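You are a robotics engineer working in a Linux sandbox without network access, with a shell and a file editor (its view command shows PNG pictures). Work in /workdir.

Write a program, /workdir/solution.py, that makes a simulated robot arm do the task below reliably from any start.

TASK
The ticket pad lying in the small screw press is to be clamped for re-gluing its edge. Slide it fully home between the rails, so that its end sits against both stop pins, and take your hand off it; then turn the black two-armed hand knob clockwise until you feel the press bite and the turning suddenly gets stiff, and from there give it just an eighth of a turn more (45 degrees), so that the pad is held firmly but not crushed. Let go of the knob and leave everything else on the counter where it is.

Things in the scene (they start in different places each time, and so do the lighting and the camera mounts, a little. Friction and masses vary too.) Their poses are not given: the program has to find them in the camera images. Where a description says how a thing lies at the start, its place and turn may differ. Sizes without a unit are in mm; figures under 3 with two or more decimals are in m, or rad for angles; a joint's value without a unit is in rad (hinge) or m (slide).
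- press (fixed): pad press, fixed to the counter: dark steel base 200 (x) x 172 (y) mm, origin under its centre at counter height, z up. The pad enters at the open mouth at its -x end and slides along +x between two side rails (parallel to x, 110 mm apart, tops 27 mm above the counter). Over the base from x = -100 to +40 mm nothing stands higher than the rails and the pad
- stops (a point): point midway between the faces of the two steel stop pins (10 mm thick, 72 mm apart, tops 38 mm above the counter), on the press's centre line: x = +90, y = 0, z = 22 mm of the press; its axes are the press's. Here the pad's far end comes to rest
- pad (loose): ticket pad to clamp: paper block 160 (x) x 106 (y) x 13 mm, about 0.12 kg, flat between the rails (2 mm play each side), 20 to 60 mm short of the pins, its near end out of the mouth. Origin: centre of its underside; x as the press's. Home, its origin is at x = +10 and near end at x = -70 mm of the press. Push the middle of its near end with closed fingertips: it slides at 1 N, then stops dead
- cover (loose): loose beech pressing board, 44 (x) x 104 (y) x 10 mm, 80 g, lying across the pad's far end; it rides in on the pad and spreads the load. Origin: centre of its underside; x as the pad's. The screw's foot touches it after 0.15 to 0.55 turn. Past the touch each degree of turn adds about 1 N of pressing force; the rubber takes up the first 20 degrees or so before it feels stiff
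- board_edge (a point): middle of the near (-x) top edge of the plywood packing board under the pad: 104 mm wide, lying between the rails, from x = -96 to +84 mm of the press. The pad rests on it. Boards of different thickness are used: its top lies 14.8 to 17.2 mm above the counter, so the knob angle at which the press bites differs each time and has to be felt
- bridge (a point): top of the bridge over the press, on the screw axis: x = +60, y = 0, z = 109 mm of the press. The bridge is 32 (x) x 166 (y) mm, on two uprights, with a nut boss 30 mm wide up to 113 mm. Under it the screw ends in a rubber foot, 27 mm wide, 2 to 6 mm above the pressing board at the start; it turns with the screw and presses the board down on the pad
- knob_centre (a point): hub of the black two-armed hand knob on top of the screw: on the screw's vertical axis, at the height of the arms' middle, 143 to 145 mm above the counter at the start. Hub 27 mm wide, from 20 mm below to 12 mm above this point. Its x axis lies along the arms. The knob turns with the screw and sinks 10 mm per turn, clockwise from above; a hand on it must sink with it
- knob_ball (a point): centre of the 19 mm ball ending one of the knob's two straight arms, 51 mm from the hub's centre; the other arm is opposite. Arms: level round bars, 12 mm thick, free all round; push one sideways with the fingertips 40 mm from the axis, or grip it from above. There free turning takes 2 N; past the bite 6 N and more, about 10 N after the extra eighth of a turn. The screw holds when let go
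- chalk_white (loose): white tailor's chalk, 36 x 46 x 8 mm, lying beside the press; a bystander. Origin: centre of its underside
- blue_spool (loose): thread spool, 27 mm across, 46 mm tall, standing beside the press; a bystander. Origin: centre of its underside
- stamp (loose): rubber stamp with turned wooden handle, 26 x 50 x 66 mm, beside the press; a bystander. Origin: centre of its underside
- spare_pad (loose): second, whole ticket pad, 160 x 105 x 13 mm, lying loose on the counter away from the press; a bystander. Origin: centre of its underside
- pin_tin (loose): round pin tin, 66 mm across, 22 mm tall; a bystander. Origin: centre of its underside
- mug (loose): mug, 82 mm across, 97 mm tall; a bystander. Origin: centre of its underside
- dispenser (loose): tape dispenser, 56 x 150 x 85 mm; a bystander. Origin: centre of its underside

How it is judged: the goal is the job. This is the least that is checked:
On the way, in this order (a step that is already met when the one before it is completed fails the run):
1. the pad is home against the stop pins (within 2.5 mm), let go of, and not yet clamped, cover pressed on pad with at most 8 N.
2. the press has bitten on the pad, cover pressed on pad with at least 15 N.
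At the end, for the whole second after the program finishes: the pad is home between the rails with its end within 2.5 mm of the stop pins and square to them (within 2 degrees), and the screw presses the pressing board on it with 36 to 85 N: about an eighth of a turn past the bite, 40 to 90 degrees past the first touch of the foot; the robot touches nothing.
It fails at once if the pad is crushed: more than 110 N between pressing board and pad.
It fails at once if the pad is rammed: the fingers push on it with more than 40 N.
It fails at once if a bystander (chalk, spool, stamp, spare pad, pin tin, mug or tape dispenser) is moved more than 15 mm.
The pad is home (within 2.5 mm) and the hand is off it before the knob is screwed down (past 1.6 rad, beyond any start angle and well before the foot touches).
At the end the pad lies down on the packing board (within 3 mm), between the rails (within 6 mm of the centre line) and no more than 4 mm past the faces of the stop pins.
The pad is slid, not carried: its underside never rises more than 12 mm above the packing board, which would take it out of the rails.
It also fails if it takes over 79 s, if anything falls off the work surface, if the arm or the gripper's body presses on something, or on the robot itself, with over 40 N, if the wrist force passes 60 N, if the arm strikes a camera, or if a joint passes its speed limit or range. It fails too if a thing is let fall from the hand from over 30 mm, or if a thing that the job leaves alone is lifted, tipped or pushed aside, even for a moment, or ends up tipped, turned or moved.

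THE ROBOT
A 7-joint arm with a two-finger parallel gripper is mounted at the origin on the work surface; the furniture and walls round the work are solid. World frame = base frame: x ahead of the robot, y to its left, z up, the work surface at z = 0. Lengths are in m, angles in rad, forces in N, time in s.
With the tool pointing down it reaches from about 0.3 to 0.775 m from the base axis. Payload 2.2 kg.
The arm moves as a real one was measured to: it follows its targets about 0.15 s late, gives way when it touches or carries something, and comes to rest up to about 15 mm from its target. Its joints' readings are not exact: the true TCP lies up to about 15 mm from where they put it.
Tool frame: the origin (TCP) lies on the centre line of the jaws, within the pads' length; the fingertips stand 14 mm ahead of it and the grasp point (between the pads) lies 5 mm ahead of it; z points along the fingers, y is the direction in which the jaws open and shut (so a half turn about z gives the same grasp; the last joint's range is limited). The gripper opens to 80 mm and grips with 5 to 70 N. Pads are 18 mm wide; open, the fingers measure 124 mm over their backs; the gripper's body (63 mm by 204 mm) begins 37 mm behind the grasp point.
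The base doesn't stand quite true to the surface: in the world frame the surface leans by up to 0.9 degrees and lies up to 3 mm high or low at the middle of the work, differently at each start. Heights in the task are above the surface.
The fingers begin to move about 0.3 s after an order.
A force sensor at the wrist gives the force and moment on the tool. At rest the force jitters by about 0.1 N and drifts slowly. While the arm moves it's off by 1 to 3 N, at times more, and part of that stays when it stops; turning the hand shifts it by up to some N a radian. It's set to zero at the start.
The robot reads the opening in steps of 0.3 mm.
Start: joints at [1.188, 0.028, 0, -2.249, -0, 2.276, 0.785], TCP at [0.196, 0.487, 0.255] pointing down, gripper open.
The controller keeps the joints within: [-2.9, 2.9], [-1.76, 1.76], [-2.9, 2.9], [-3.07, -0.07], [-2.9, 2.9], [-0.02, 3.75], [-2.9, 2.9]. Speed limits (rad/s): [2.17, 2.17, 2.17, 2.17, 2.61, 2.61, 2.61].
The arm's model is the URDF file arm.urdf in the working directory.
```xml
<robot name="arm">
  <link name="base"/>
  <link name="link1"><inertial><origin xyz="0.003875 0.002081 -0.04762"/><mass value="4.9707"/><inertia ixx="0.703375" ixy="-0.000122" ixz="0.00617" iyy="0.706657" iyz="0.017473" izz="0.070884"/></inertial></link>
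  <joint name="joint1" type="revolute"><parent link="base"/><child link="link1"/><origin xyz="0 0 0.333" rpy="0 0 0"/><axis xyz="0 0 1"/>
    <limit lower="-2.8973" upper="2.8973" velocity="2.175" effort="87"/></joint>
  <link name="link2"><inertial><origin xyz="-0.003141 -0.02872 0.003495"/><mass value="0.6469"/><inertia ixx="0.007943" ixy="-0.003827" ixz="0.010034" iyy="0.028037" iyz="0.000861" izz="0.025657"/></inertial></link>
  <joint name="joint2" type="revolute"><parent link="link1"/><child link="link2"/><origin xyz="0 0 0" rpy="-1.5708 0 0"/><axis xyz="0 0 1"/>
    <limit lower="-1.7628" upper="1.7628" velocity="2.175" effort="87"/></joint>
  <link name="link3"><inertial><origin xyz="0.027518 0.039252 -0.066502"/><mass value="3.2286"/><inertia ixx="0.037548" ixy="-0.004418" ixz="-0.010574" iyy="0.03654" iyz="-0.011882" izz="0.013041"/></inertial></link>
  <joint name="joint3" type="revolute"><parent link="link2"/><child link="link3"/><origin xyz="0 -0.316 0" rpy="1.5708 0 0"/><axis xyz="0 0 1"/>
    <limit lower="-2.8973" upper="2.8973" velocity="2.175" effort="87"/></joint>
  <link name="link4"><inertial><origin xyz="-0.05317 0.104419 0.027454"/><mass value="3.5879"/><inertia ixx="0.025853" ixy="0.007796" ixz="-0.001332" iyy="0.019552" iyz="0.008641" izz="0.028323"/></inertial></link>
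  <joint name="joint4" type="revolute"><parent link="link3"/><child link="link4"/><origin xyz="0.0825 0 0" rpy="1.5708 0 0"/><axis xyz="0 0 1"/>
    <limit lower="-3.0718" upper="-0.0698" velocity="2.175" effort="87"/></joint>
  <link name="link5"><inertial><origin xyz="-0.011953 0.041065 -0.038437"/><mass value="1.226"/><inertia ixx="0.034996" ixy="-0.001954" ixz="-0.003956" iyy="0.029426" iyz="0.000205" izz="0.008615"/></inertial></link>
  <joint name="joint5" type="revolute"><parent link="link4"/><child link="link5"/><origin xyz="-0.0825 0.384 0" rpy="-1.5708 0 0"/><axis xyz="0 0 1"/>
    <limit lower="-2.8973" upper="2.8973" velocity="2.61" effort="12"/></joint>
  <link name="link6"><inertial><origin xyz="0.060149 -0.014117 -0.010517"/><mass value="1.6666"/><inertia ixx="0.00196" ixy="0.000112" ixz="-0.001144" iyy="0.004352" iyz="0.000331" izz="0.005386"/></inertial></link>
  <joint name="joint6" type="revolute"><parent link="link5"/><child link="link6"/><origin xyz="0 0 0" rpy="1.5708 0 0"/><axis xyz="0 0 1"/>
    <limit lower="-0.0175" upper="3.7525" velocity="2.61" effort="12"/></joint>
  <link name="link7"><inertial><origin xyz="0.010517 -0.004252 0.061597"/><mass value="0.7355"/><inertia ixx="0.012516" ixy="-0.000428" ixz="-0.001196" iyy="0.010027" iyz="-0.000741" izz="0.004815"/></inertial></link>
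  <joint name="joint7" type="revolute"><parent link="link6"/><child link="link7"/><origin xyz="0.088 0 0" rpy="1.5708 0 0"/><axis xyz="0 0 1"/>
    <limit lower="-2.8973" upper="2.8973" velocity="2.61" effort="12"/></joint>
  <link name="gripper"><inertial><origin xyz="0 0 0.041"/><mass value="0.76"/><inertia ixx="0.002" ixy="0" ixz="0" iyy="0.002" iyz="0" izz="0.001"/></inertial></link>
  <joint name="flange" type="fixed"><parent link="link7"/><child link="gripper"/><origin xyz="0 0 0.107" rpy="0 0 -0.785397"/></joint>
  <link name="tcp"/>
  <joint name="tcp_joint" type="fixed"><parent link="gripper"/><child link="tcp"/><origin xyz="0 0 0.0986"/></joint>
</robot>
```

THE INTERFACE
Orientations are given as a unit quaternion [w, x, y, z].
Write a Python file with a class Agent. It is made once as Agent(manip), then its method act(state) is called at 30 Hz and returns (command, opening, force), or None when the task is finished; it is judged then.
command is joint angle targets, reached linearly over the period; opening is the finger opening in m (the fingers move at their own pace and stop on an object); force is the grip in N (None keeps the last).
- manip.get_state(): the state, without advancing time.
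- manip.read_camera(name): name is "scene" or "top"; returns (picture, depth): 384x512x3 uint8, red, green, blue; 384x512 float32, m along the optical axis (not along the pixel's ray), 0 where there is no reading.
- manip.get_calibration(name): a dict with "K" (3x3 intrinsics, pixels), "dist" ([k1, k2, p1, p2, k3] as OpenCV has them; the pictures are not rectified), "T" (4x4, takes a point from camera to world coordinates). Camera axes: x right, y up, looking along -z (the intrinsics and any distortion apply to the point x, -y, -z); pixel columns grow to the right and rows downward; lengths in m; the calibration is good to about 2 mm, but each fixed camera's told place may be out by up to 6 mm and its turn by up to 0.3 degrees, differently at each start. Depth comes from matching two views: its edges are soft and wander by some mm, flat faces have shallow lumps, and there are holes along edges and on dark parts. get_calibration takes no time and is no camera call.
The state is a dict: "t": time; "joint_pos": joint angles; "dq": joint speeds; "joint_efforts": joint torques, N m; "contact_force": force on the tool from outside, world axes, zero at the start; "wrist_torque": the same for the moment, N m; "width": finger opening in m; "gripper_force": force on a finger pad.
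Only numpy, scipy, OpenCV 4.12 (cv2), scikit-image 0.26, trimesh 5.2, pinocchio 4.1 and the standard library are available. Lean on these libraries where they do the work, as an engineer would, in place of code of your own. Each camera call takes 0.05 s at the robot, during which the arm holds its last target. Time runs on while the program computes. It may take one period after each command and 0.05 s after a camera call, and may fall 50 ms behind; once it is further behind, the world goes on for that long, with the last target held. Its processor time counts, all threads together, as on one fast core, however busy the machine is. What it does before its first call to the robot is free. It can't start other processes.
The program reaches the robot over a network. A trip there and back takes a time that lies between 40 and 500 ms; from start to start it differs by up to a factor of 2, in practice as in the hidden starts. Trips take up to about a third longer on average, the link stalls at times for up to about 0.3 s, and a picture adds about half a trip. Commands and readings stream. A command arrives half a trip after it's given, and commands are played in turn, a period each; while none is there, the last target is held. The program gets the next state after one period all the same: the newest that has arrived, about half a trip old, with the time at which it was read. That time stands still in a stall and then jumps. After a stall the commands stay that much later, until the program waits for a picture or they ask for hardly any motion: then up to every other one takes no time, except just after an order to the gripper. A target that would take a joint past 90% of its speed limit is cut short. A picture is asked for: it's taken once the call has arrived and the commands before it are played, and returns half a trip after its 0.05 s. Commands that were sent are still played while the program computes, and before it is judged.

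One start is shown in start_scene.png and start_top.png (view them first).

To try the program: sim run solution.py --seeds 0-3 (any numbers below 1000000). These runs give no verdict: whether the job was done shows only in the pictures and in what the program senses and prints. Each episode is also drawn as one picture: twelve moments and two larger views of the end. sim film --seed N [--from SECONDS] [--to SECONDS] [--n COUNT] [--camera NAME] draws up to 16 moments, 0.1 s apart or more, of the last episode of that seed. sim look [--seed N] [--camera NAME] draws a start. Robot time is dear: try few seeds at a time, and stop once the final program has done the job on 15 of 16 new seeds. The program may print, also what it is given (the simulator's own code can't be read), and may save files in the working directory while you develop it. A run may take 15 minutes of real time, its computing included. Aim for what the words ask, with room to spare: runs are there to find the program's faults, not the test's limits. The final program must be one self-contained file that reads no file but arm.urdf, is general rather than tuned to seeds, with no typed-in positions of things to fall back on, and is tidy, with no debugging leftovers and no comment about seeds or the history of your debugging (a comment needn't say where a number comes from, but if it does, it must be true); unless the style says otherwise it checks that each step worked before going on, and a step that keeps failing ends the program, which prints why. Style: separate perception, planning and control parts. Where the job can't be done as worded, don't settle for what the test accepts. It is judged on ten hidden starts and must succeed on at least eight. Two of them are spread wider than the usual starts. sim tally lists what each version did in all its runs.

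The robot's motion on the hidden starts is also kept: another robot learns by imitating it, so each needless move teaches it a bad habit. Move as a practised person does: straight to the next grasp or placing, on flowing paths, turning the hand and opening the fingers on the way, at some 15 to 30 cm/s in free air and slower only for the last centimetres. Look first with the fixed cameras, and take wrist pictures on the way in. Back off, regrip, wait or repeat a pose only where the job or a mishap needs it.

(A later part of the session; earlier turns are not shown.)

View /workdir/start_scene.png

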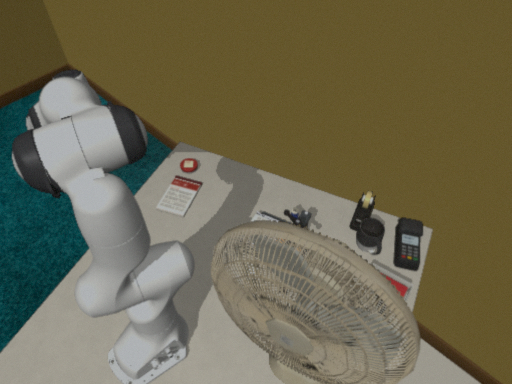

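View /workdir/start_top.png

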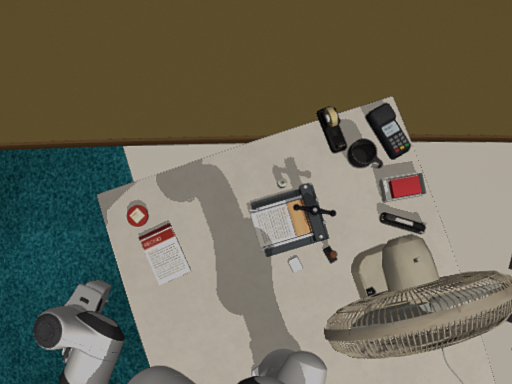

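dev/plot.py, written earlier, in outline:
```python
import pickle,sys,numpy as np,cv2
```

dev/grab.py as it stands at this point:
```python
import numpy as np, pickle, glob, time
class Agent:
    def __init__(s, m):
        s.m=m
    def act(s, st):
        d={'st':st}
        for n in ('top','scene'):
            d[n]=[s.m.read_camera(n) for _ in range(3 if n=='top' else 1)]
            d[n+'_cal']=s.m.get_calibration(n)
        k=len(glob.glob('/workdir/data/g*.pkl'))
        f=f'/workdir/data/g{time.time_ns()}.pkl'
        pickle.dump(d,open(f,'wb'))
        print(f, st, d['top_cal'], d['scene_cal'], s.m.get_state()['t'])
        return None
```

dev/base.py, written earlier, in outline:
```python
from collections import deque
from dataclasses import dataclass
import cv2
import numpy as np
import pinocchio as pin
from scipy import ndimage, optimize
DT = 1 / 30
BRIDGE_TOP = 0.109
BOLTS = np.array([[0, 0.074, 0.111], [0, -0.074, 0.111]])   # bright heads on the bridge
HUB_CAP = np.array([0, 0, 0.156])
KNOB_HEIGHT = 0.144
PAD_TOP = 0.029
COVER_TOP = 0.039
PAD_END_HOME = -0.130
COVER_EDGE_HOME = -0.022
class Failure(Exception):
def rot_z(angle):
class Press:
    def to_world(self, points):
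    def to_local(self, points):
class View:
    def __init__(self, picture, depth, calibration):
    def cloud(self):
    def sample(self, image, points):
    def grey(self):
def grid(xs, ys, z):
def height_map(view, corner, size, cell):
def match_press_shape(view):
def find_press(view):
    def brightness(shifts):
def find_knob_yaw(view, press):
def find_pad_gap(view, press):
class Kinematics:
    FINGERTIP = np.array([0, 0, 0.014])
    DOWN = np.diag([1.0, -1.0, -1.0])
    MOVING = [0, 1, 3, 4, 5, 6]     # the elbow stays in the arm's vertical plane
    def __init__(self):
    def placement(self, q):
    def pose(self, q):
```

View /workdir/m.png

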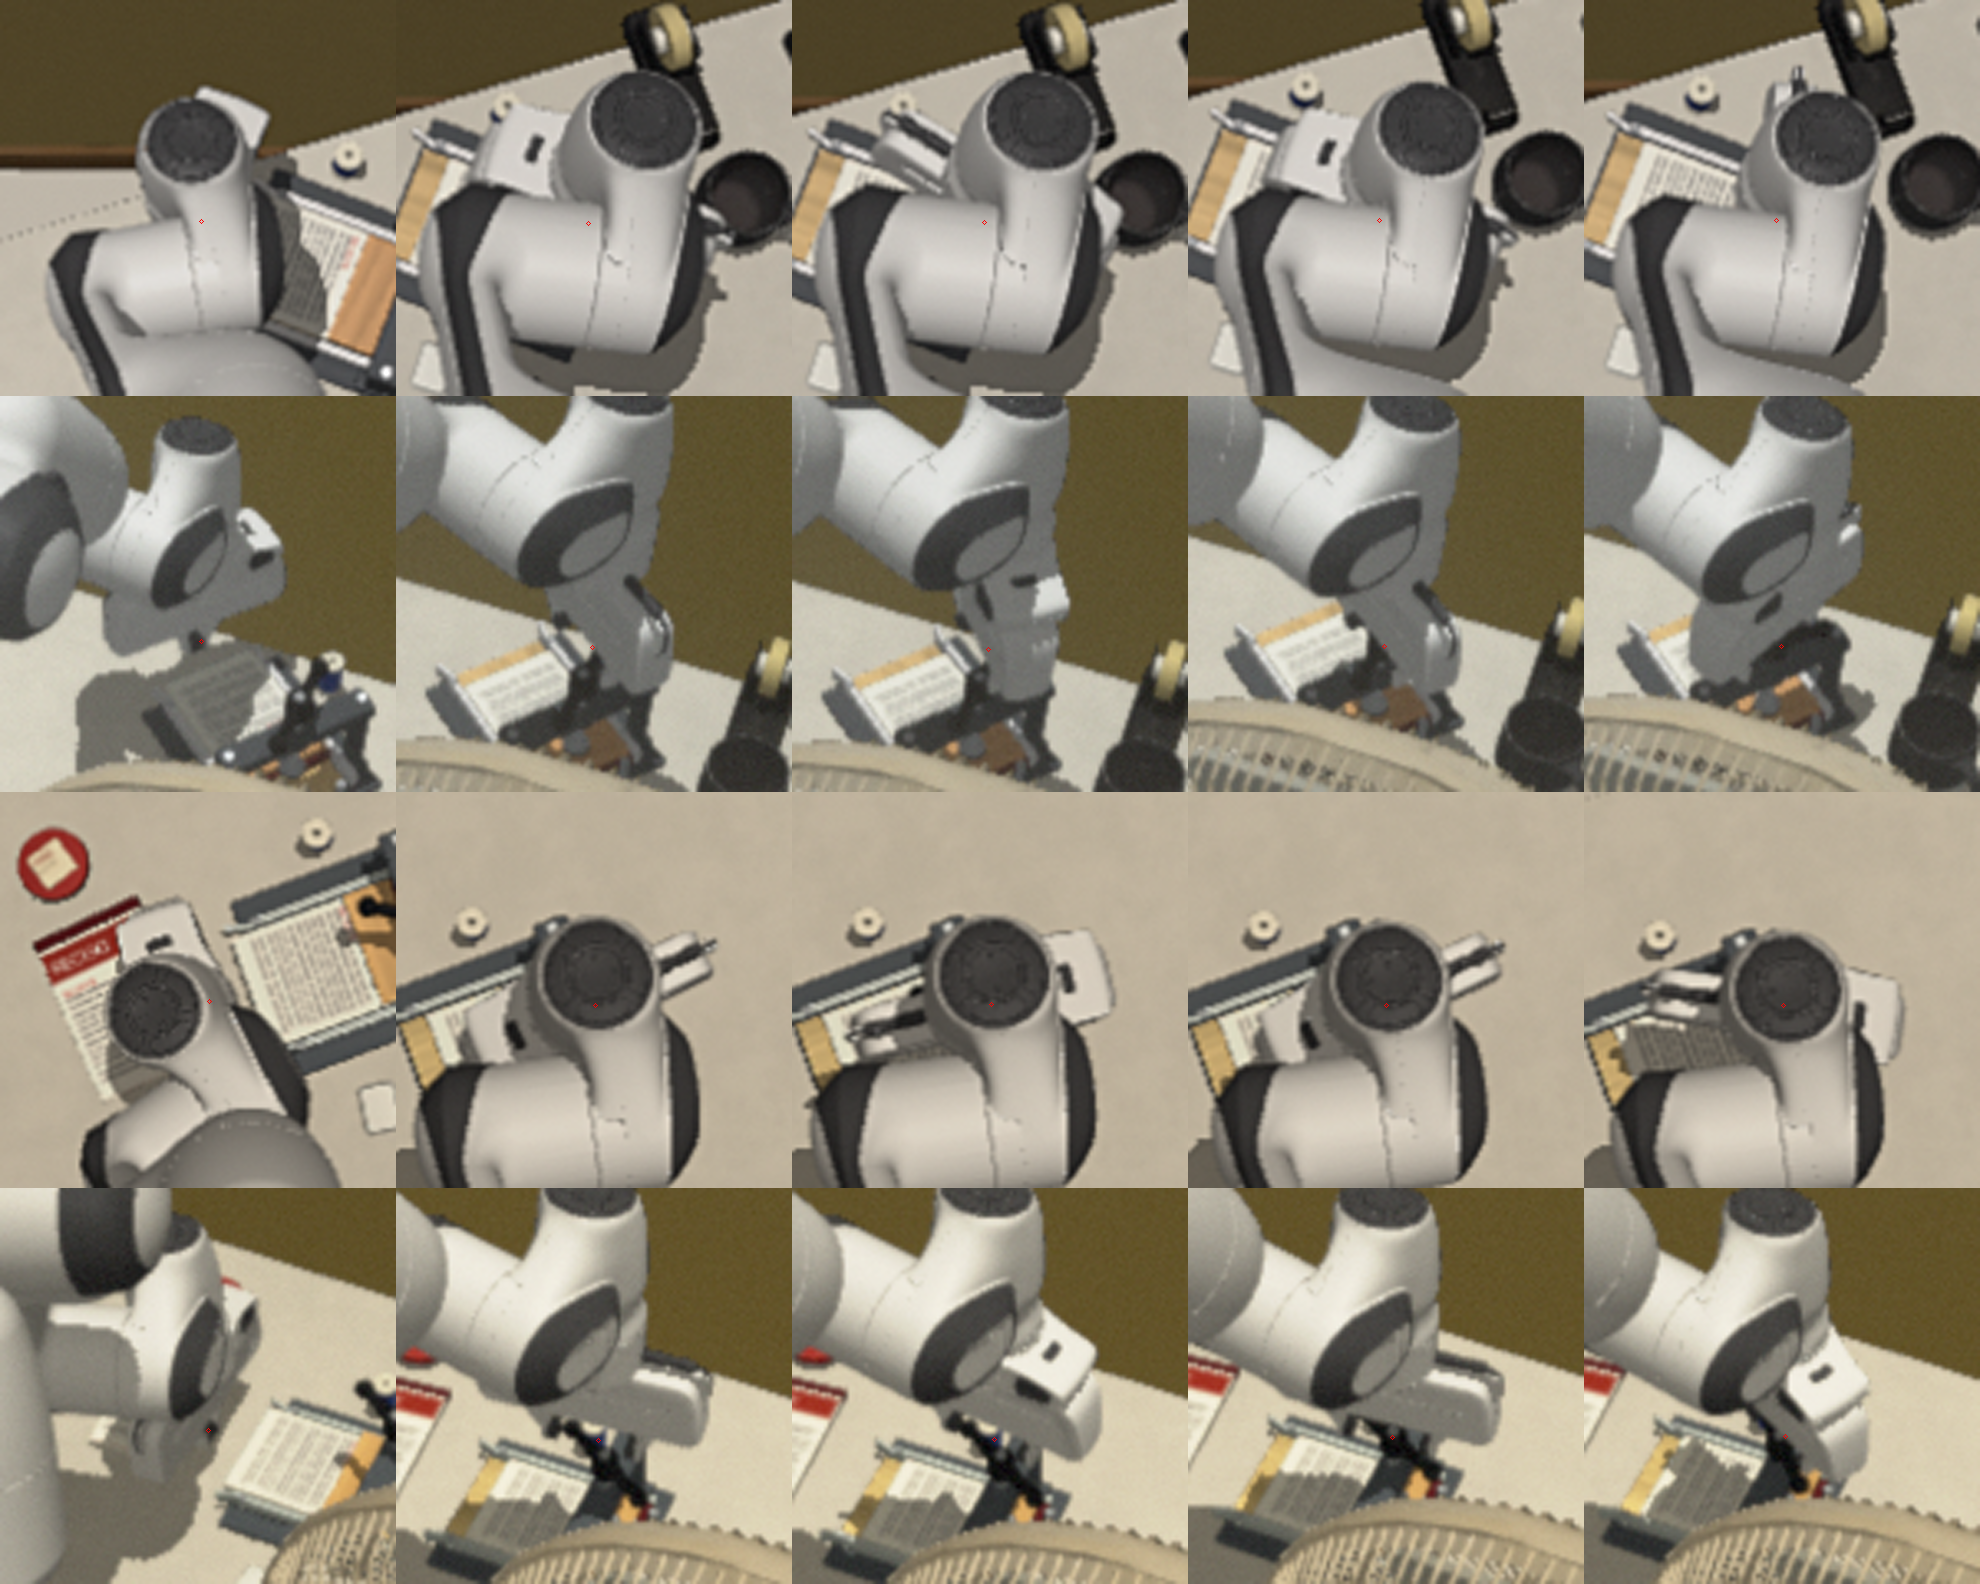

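```bash
cd /workdir; cat > dev/v3.py <<'E'
import sys; sys.path.insert(0,'dev')
from plot import *
d=pickle.load(open(sys.argv[1],'rb')); L=[l for l in d['log'] if l['tag'] in sys.argv[2].split(',')]; A=lambda k:np.array([l[k] for l in L]); tg=A('tag'); t=A('t')
y=np.degrees(A('pose')[:,3]); P=A('pose')[:,:3]*1e3; C=A('cmd')[:,:3]*1e3
cv2.imwrite('m.png',np.vstack([panel(t,A('wrist_torque')[:,2],'Tz',tg),panel(-y,A('wrist_torque')[:,2],'Tz vs yaw',[('' if i%15 else ' ') for i in range(len(y))]),panel(t,A('wrist_torque').T,'T',tg),panel(t,[A('width')*1e3],'w',tg),panel(t,np.r_[(P-P[0]).T,(C-C[0]).T],'P',tg),panel(t,A('dq')[:,6],'dq7',tg),panel(t,A('gripper_force'),'gf',tg)]))
E
python dev/v3.py data/p_567.pkl turn,end
python - <<'E'
import pickle,numpy as np
np.set_printoptions(precision=3,suppress=True,linewidth=200)
for f in ('567','434'):
    L=pickle.load(open(f'data/p_{f}.pkl','rb'))['log']
    for tag in ('hold','hold2'):
        l=[l for l in L if l['tag']==tag][-1]; print(tag,l['contact_force'],l['wrist_torque'],l['pose']-l['cmd'],l['joint_pos']-l['qc'])
    for l in L[60:420:12]: print(l['tag'],(l['joint_pos']-l['qc'])*1e3,l['dq'])
E
```

View /workdir/m.png

```text
hold [-2.97  -0.151  5.475] [-0.126  0.596 -0.02 ] [-0.006 -0.001  0.005 -0.013] [ 0.016 -0.019 -0.015 -0.016  0.    -0.018  0.018]
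hold2 [ 3.473 10.332 -0.375] [ 2.135 -0.713  0.035] [ 0.008  0.014 -0.005 -0.003] [ 0.023  0.031 -0.002  0.042  0.    -0.013  0.025]
go [ 105.046 -163.054  -23.891 -206.37     0.119   43.672  107.113] [-0.429  0.61  -0.001  0.663  0.    -0.001 -0.445]
go [ 30.018 -39.507 -19.659 -73.45    0.118  58.738  31.518] [-0.122  0.25   0.016  0.331 -0.001 -0.073 -0.12 ]
go [ 15.858  -4.424 -15.179 -22.071   0.134  40.06   17.729] [ 0.     0.001  0.01   0.011 -0.001 -0.01  -0.   ]
go [ 15.866  -4.434 -14.792 -21.792   0.124  39.372  17.722] [ 0.001 -0.002  0.    -0.003  0.001  0.003  0.   ]
down [ 15.867  -9.904 -14.795 -23.18    0.115  35.264  17.721] [ 0.002 -0.     0.002 -0.001 -0.001 -0.003 -0.001]
down [ 15.87  -18.941 -14.803 -26.996   0.123  23.102  17.715] [ 0.002  0.043 -0.001  0.011  0.001 -0.001 -0.002]
down [ 15.883 -18.995 -14.799 -23.963   0.133  11.297  17.716] [-0.002  0.041 -0.002  0.02   0.003 -0.003  0.   ]
down [ 15.865 -19.427 -14.807 -21.346   0.131  -0.243  17.71 ] [ 0.001  0.045 -0.001  0.022 -0.002 -0.     0.002]
down [ 15.865 -19.481 -14.802 -18.594   0.134 -11.507  17.7  ] [ 0.002  0.045 -0.001  0.024 -0.001  0.     0.003]
down [ 15.872 -19.757 -14.787 -16.839   0.162 -18.961  17.695] [-0.001  0.044  0.002  0.019 -0.002  0.026  0.   ]
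hold [ 15.868 -18.625 -14.797 -16.174   0.154 -18.155  17.704] [-0.    -0.002 -0.001 -0.003 -0.     0.002 -0.001]
hold [ 15.86  -18.638 -14.8   -16.19    0.152 -18.161  17.707] [-0.002  0.001 -0.001  0.     0.001  0.002  0.004]
up [ 15.868  10.443 -14.797  -5.246   0.147   0.047  17.714] [-0.    -0.002  0.001  0.002  0.    -0.001  0.001]
up [ 15.856  29.911 -14.787  14.828   0.142  19.041  17.709] [-0.    -0.079  0.002  0.001 -0.001  0.003 -0.001]
up [ 15.844  19.488 -14.788  14.655   0.141  19.045  17.709] [ 0.002 -0.001 -0.     0.001  0.001  0.002  0.   ]
up [ 15.833  23.597 -14.813  15.918   0.134  21.905  17.716] [-0.001  0.001  0.002 -0.001  0.001 -0.002  0.001]
up [ 15.828  29.378 -14.8    18.194   0.135  27.331  17.712] [ 0.002 -0.017 -0.002  0.002 -0.    -0.002  0.002]
up [ 15.834  27.474 -14.801  19.08    0.138  29.508  17.712] [-0.002 -0.002  0.     0.002 -0.001 -0.     0.   ]
push [ 24.861  37.08  -14.804  38.59    0.126  17.666  27.659] [-0.031 -0.02  -0.002 -0.034 -0.001 -0.001 -0.032]
push [ 24.24   36.933 -14.797  41.282   0.121   6.879  27.409] [-0.03  -0.035 -0.    -0.053  0.002 -0.    -0.032]
push [ 24.529  36.102 -14.777  42.805   0.142  -3.531  27.51 ] [-0.036 -0.03   0.001 -0.05  -0.001 -0.001 -0.036]
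push [ 26.004  36.776 -14.789  46.142   0.141 -13.563  28.198] [-0.037 -0.026  0.    -0.046  0.004  0.003 -0.039]
push [ 25.884  36.464 -14.791  48.02    0.13  -23.234  27.985] [-0.035 -0.028 -0.001 -0.044  0.002  0.003 -0.035]
push [ 26.196  35.739 -14.789  48.684   0.132 -30.53   28.164] [-0.033 -0.025 -0.001 -0.05   0.001  0.021 -0.036]
push [ 26.386  35.604 -13.265  48.278   0.129 -29.136  28.448] [-0.024 -0.023  0.028 -0.036 -0.001  0.034 -0.018]
hold2 [ 28.579  34.709  -6.85   47.542   0.126 -20.325  29.098] [-0.031 -0.016  0.025 -0.028  0.002  0.04  -0.026]
hold2 [ 23.362  31.411  -2.133  42.293   0.137 -13.309  24.721] [-0.001 -0.     0.003 -0.    -0.001  0.003  0.001]
away [10.289 22.931 -2.13  25.959  0.138 -5.418 11.602] [ 0.001 -0.    -0.001  0.001  0.    -0.002 -0.001]
away [-16.054   1.858   1.707 -13.52    0.125  14.095 -18.45 ] [ 0.065 -0.002  0.022  0.026 -0.002 -0.     0.   ]
away [ -1.354  90.229   2.534  13.548   0.105  85.45  -18.41 ] [-0.    -0.033 -0.002  0.036 -0.002  0.     0.002]
hold [-4.419 -2.382  9.474] [-0.67   0.945 -0.005] [-0.004 -0.002  0.006 -0.013] [ 0.016 -0.025 -0.012 -0.011  0.    -0.03   0.018]
hold2 [-4.382 11.251 -0.381] [2.223 1.011 0.007] [-0.003  0.015 -0.007  0.001] [0.033 0.029 0.001 0.018 0.    0.01  0.033]
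go [ 81.629 -64.303 -12.147   0.241   0.109 -85.743 189.377] [-0.325  0.272  0.002 -0.008  0.     0.286 -0.727]
go [ 27.112 -16.851 -12.148  -4.927   0.123 -29.966  57.076] [-0.102  0.095  0.002  0.002  0.002  0.106 -0.268]
go [ 15.819  -5.612 -12.147  -4.198   0.127 -16.815  18.578] [ 0.003 -0.004 -0.     0.001  0.002  0.001 -0.006]
go [ 15.82   -5.617 -12.142  -4.106   0.125 -16.819  17.81 ] [ 0.001  0.001  0.002 -0.001 -0.003 -0.001 -0.001]
down [ 15.813 -13.831 -12.146  -5.655   0.111 -23.492  17.787] [-0.002 -0.001 -0.001 -0.003  0.001  0.002 -0.   ]
down [ 15.83  -27.186 -12.15  -10.551   0.146 -32.361  17.774] [ 0.     0.067  0.001  0.002  0.     0.063 -0.001]
down [ 15.824 -25.775 -12.149 -10.399   0.153 -31.237  17.755] [-0.001  0.061  0.001  0.013 -0.     0.049 -0.003]
down [ 15.823 -26.077 -12.158 -10.816   0.186 -31.286  17.738] [ 0.     0.064 -0.     0.017 -0.002  0.047  0.002]
down [ 15.847 -26.107 -12.152 -11.041   0.219 -31.26   17.717] [0.    0.064 0.001 0.018 0.    0.045 0.001]
down [ 15.846 -26.165 -12.153 -11.288   0.242 -31.243  17.688] [ 0.003  0.064  0.001  0.018  0.     0.044 -0.001]
hold [ 15.85  -24.877 -12.15  -11.167   0.277 -29.854  17.669] [-0.002 -0.024 -0.002 -0.007 -0.006 -0.015 -0.001]
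hold [ 15.855 -25.171 -12.143 -11.263   0.281 -29.857  17.672] [ 0.001 -0.001  0.    -0.002  0.     0.001 -0.   ]
up [ 15.847 -22.012 -12.135 -10.278   0.291 -27.687  17.663] [-0.001  0.001  0.     0.    -0.     0.    -0.   ]
up [ 15.83   44.436 -12.145   8.645   0.188  20.092  17.726] [ 0.002  0.    -0.     0.002  0.002  0.002 -0.002]
up [ 15.83   33.872 -12.15   16.636   0.193  33.002  17.738] [ 0.002 -0.086  0.001 -0.025  0.002 -0.02  -0.002]
up [ 15.829  26.51  -12.149  10.507   0.186  31.541  17.747] [ 0.001  0.     0.001  0.003  0.    -0.001  0.   ]
up [ 15.83   38.296 -12.156  13.357   0.171  40.657  17.763] [-0.001 -0.006  0.002 -0.002 -0.003 -0.001  0.002]
up [ 15.823  36.815 -12.152  14.891   0.152  39.188  17.767] [-0.001 -0.034 -0.001 -0.009  0.002 -0.028 -0.   ]
push [ 23.003  31.527 -12.152  15.099   0.158  33.202  24.94 ] [ 0.    -0.004 -0.    -0.001 -0.001 -0.    -0.001]
push [ 31.774  33.659 -12.141  18.919   0.154  29.095  33.954] [-0.066 -0.01  -0.001 -0.018 -0.001 -0.001 -0.064]
push [ 31.101  32.536 -12.15   18.779   0.164  25.342  33.378] [-0.053 -0.009  0.001 -0.017  0.002  0.003 -0.056]
push [ 31.081  31.874 -12.147  18.95    0.163  21.935  33.356] [-0.053 -0.007  0.002 -0.017  0.001 -0.    -0.053]
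push [ 31.218  31.235 -12.158  19.031   0.158  18.9    33.445] [-0.048 -0.007 -0.003 -0.008  0.002 -0.007 -0.058]
push [ 32.775  31.457 -12.146  20.127   0.172  16.192  34.058] [-0.057 -0.008  0.002 -0.013 -0.     0.    -0.057]
push [ 33.225  31.175 -12.146  20.241   0.158  13.864  34.502] [-0.057 -0.006 -0.    -0.01  -0.001 -0.001 -0.058]
push [ 33.279  30.385 -12.153  19.403   0.16   11.899  34.655] [-0.059 -0.004 -0.001 -0.01   0.001 -0.    -0.057]
push [ 34.845  30.003 -10.601  19.068   0.164  10.31   35.5  ] [-0.008 -0.011  0.    -0.004  0.004  0.001 -0.022]
hold2 [37.74  29.228 -2.891 18.312  0.162  9.526 35.924] [-0.038 -0.003  0.03  -0.004 -0.     0.001 -0.028]
hold2 [33.054 29.006  1.037 18.125  0.164  9.537 32.997] [-0.003  0.    -0.001 -0.002  0.003 -0.001 -0.001]
away [ 5.7   27.383  1.035 14.796  0.164 11.23   5.628] [ 0.     0.002  0.001  0.003  0.003  0.002 -0.002]
```

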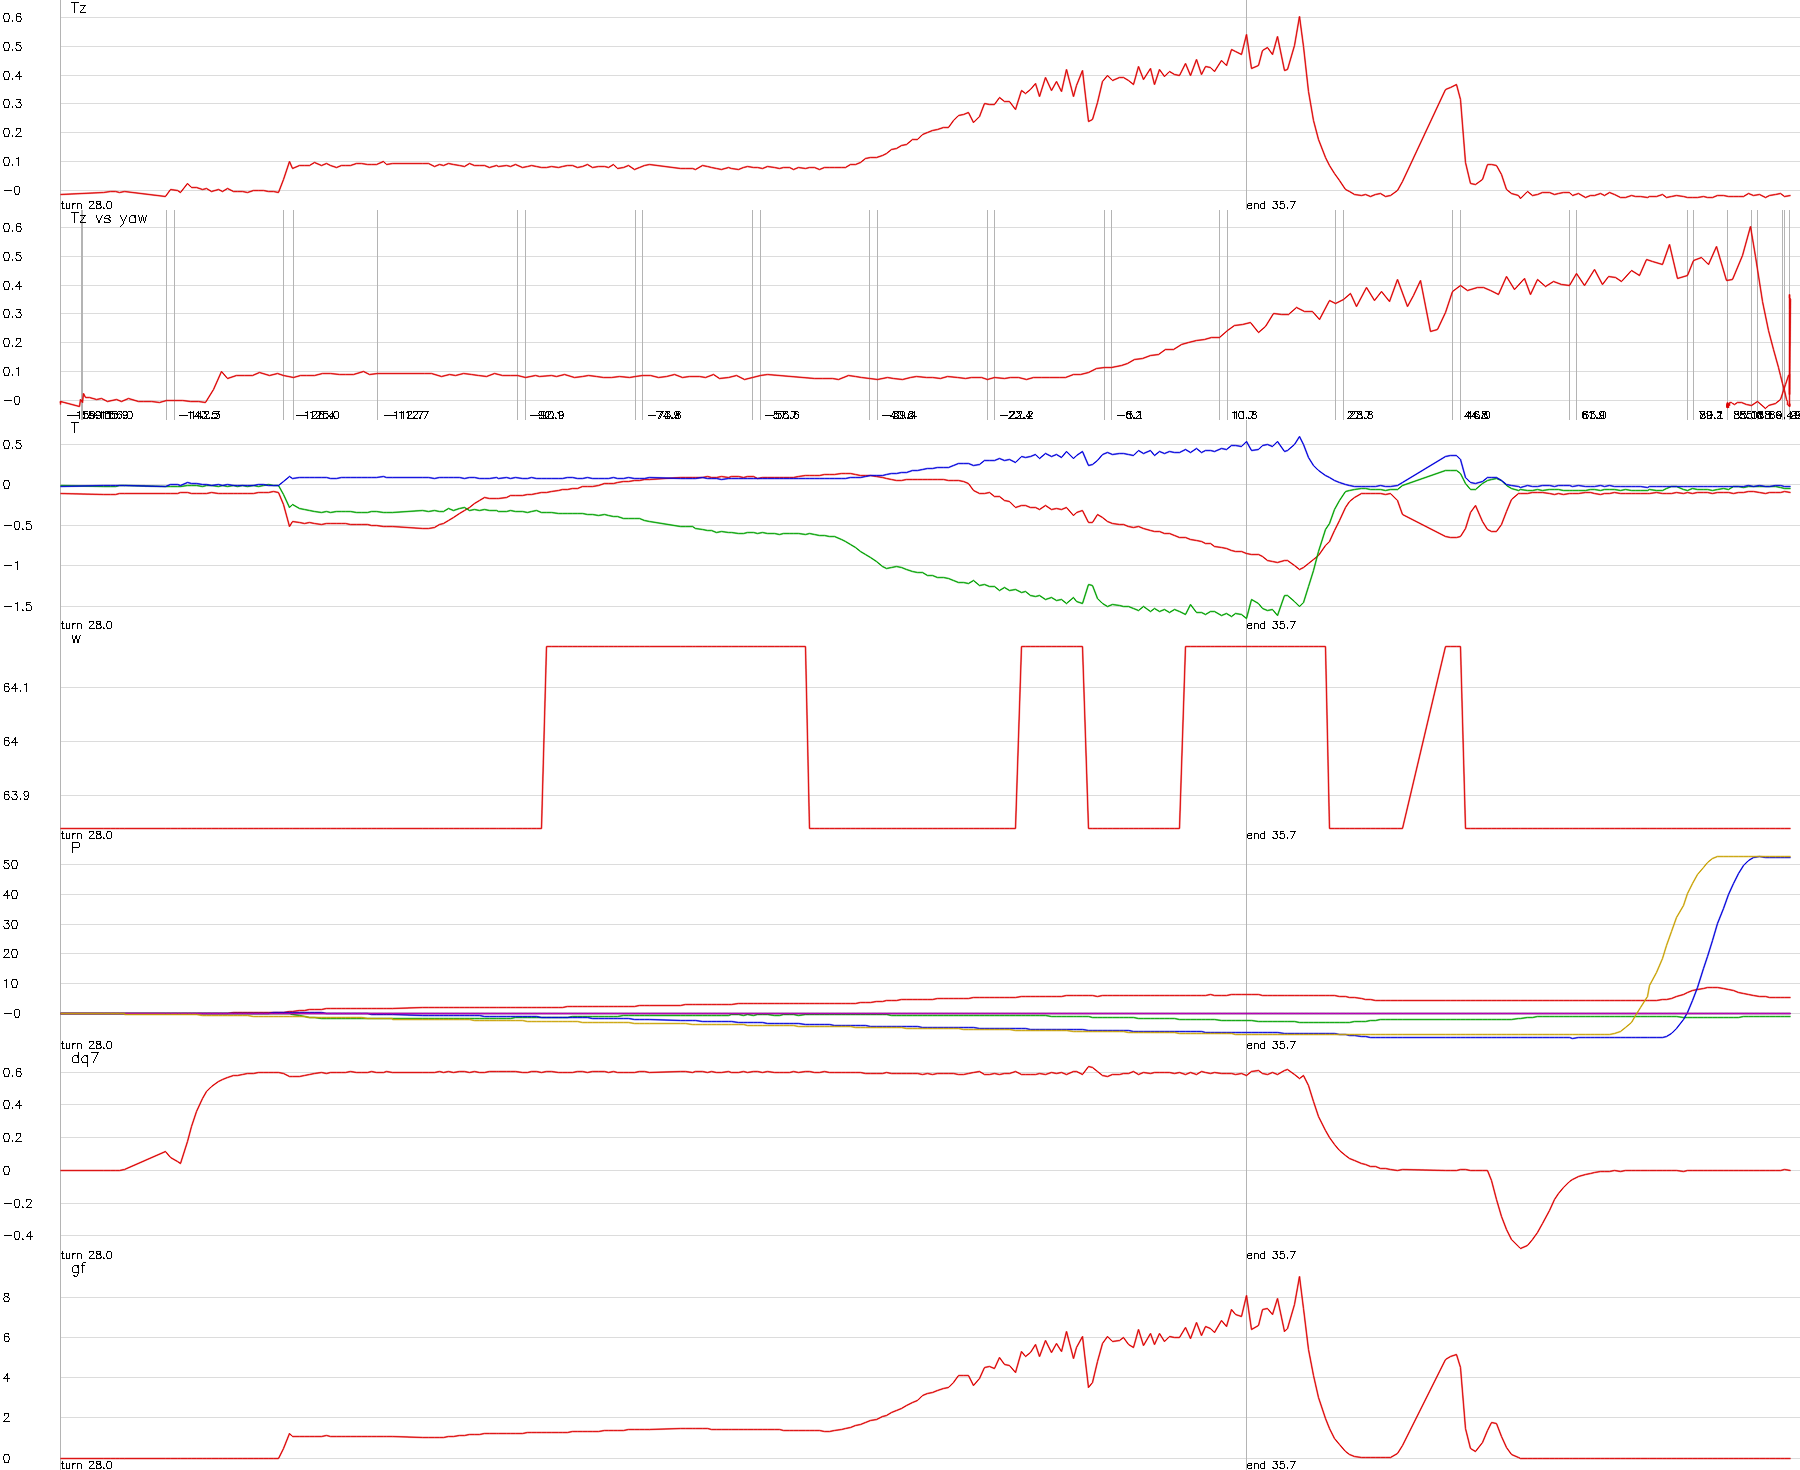

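```bash
cd /workdir; rm pics/look_*; for s in $(seq 10 45); do sim look --seed $s --camera top | awk '{print $2}'; done > looks.txt; python -c "
import cv2,numpy as np
I=[cv2.putText(cv2.imread(f.strip())[100:320,100:420].copy(),str(10+i),(5,20),0,.6,(255,255,255)) for i,f in enumerate(open('looks.txt'))]
cv2.imwrite('m.png',np.vstack([np.hstack(I[i:i+6]) for i in range(0,36,6)]))"; rm looks.txt
```

View /workdir/m.png

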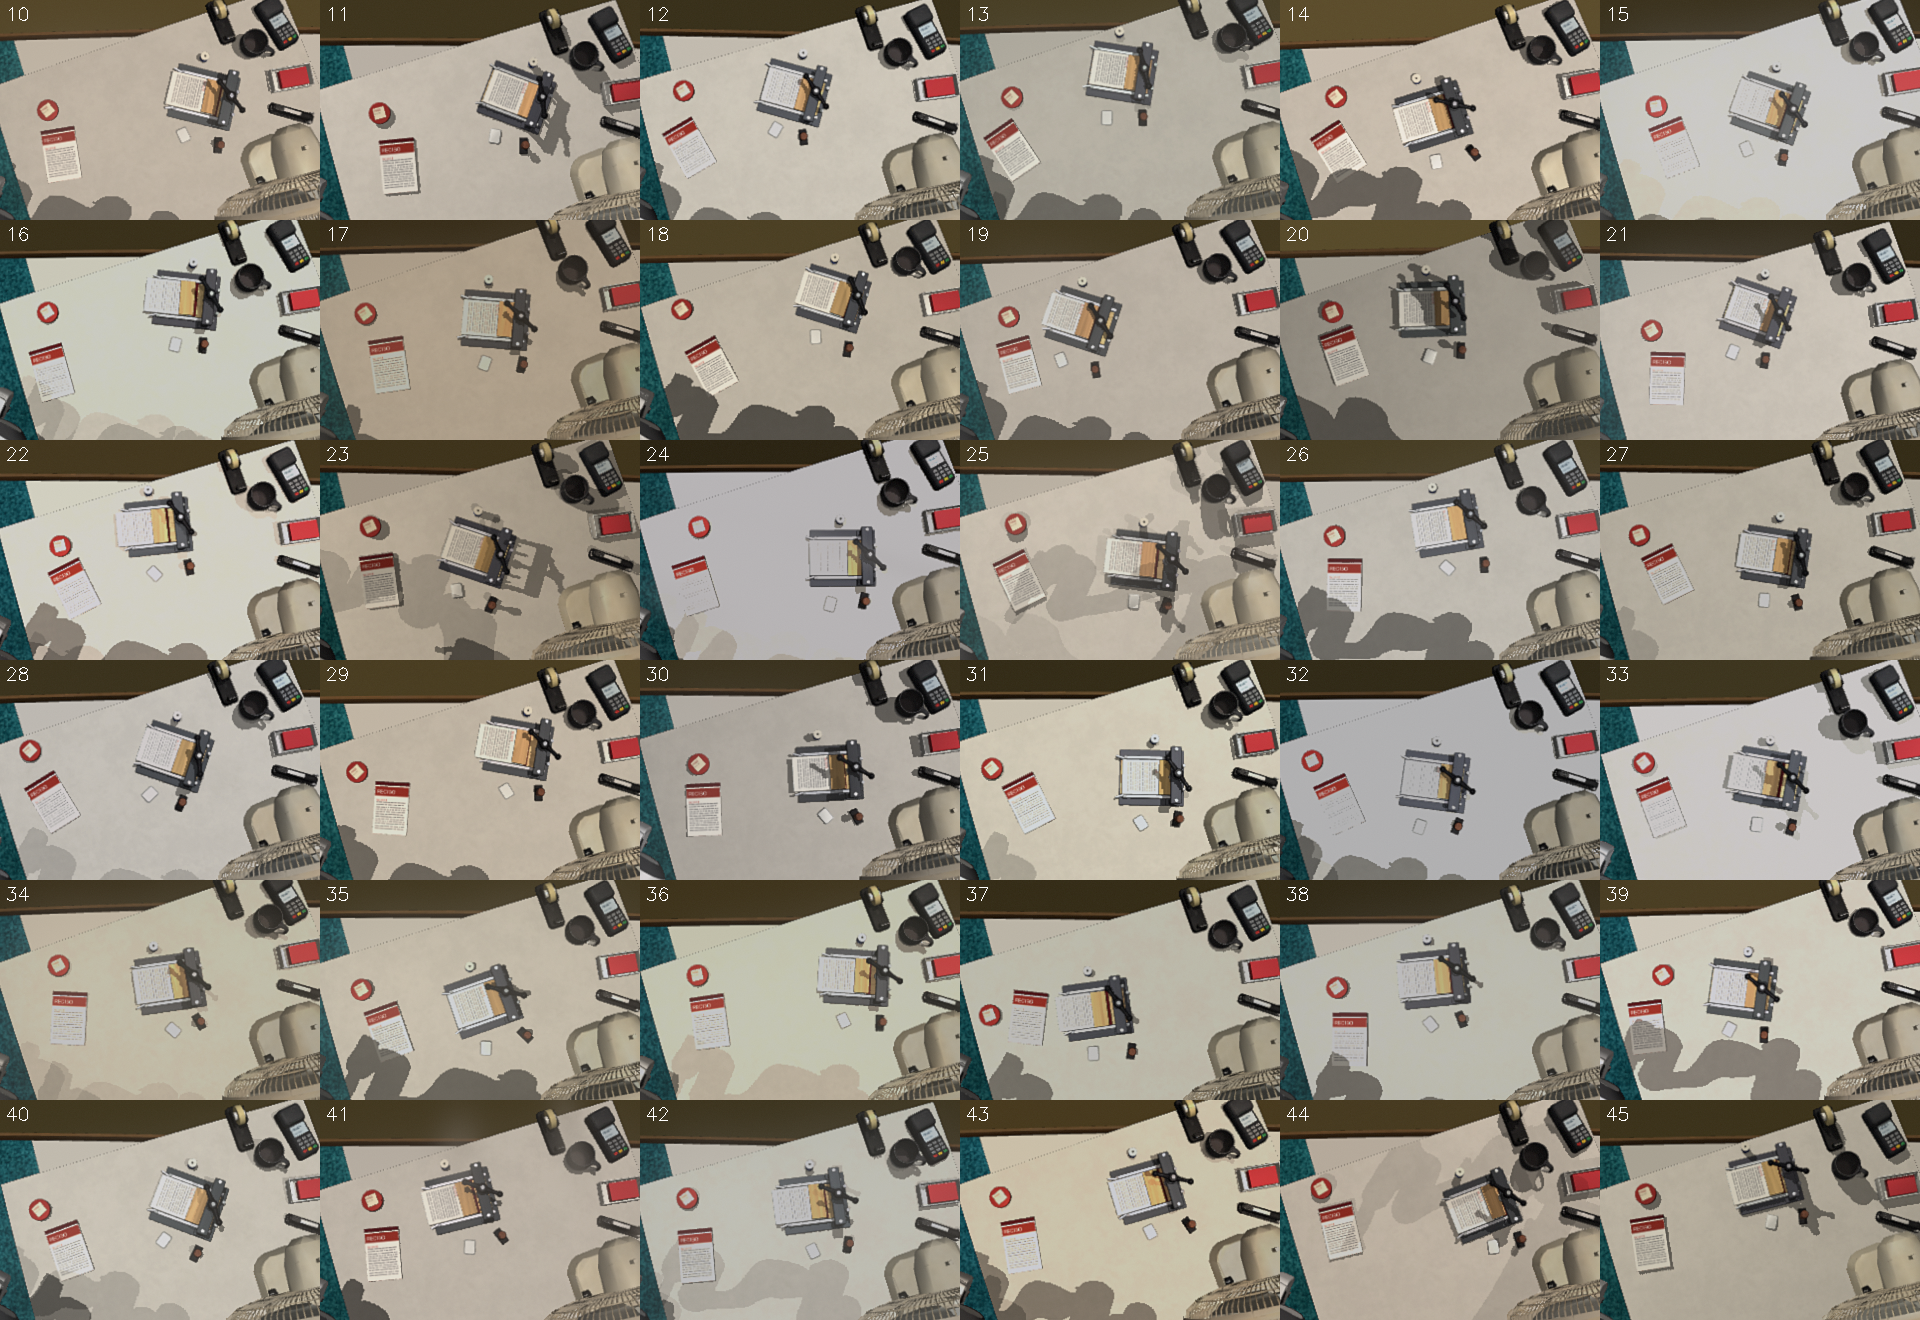

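```bash
cd /workdir; sim run dev/grab.py --seeds 37,19,14,20,22,25,44,35 | grep -oE "^seed [0-9]+:|/workdir/data/g[0-9]+.pkl" | paste - - - 2>/dev/null >/dev/null; ls data; cat > dev/tc.py <<'E'
import sys; sys.path.insert(0,'dev')
from base import *
import pickle,glob
out=[]
for f in sorted(glob.glob('data/[sg]*.pkl')):
    d=pickle.load(open(f,'rb'))
    v=View(*d['top'][0],d['top_cal']); p=find_press(v); a=find_knob_yaw(v,p); g=find_pad_gap(v,p)
    P=p.to_local(v.cloud()); xt=min(PAD_END_HOME-g,-.16)-.029
    near=(abs(P[:,0]-xt)<.16)&(abs(P[:,1])<.2)&(P[:,2]>-.04)&(P[:,2]<.04)
    Q=P[near]; A=np.c_[Q[:,:2],np.ones(len(Q))]; pl=np.array([0,0,np.percentile(Q[:,2],35)])
    for tol in (.008,.005,.004):
        m=abs(Q[:,2]-A@pl)<tol; pl=np.linalg.lstsq(A[m],Q[m,2],rcond=None)[0]
    h=Q[:,2]-A@pl
    r=[[np.mean(h[np.hypot(Q[:,0]-xt-dx,Q[:,1]-dy)<.009]) for dy in (-.02,0,.02)] for dx in (-.04,-.025,-.01,0)]
    print(f,p.origin.round(3),np.degrees([p.yaw-1.5*np.pi,a,a-np.arctan2(*p.origin[1::-1])]).round(),round(g,3),(np.array(r).max(1)*1e3).round(1))
    G=grid(np.arange(-.3,.08,.001),np.arange(.11,-.11,-.001),.02).transpose(1,0,2)
    im=np.stack([v.sample(v.rgb[...,c],p.to_world(G)) for c in (2,1,0)],-1).astype(np.uint8).copy()
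    u=int((xt+.3)*1e3); cv2.rectangle(im,(u-9,100),(u+9,120),(0,255,0)); out.append(im)
out+=[out[0]*0]*5
cv2.imwrite('m.png',np.vstack([np.hstack(out[i:i+5]) for i in range(0,len(out)-5,5)]))
E
python dev/tc.py
```

View /workdir/m.png

```text
g1799219918531192304.pkl
g1799219918878485074.pkl
g1799219919210433044.pkl
g1799219919550372374.pkl
g1799219924097871333.pkl
g1799219924575869244.pkl
g1799219924792363991.pkl
g1799219924960182521.pkl
p_434.pkl
p_567.pkl
s0.pkl
s1.pkl
s2.pkl
s3.pkl
s4.pkl
s5.pkl
s6.pkl
s7.pkl
s8.pkl
s9.pkl
data/g1799219918531192304.pkl [ 0.528 -0.005  0.   ] [ 2. 25. 26.] 0.033 [2.2 1.4 0.  2. ]
data/g1799219918878485074.pkl [0.434 0.071 0.   ] [ 9. 34. 25.] 0.049 [13.  13.9  9.   3.5]
data/g1799219919210433044.pkl [0.484 0.113 0.   ] [-19.  32.  19.] 0.048 [-1.6 -0.4  0.1  0.6]
data/g1799219919550372374.pkl [0.481 0.026 0.   ] [16. 74. 71.] 0.038 [3.3 6.3 2.4 1.9]
data/g1799219924097871333.pkl [ 0.505 -0.118  0.   ] [20. 56. 69.] 0.027 [ 0.2 -0.7 -1.5 -0.1]
data/g1799219924575869244.pkl [ 0.455 -0.018  0.   ] [19. 77. 79.] 0.023 [2.9 3.3 6.1 4.5]
data/g1799219924792363991.pkl [0.565 0.003 0.   ] [ 7. 33. 33.] 0.054 [0.7 4.9 7.3 6.1]
data/g1799219924960182521.pkl [ 0.423 -0.1    0.   ] [-5. 48. 61.] 0.054 [1.9 4.5 5.  3.8]
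data/s0.pkl [ 0.567 -0.064  0.   ] [-21.  15.  21.] 0.034 [ 4.   3.   0.8 -0.8]
data/s1.pkl [0.434 0.067 0.   ] [20. 79. 70.] 0.04 [12.5  5.9  1.5  1.8]
data/s2.pkl [ 0.491 -0.043  0.   ] [-17.  43.  48.] 0.048 [ 4.4  2.3 -2.9 -1. ]
data/s3.pkl [ 0.441 -0.024  0.   ] [ 4. 70. 73.] 0.03 [-3.  -0.4  4.9  4.4]
data/s4.pkl [ 0.551 -0.088  0.   ] [-18.  32.  41.] 0.023 [ 0.6  1.8  1.6 -1.2]
data/s5.pkl [ 0.517 -0.068  0.   ] [-9. 13. 21.] 0.057 [1.8 2.2 1.6 1.9]
data/s6.pkl [ 0.51  -0.055  0.   ] [-5. 55. 61.] 0.036 [1.4 1.5 1.6 0.6]
data/s7.pkl [ 0.565 -0.056  0.   ] [-12.  23.  29.] 0.031 [4.8 1.1 1.4 1.8]
data/s8.pkl [ 0.478 -0.069  0.   ] [13. 49. 57.] 0.056 [ 0.2 -0.1  1.7  1.3]
data/s9.pkl [0.481 0.046 0.   ] [12. 34. 29.] 0.06 [ 5.1  5.  -0.7 -4.9]
```

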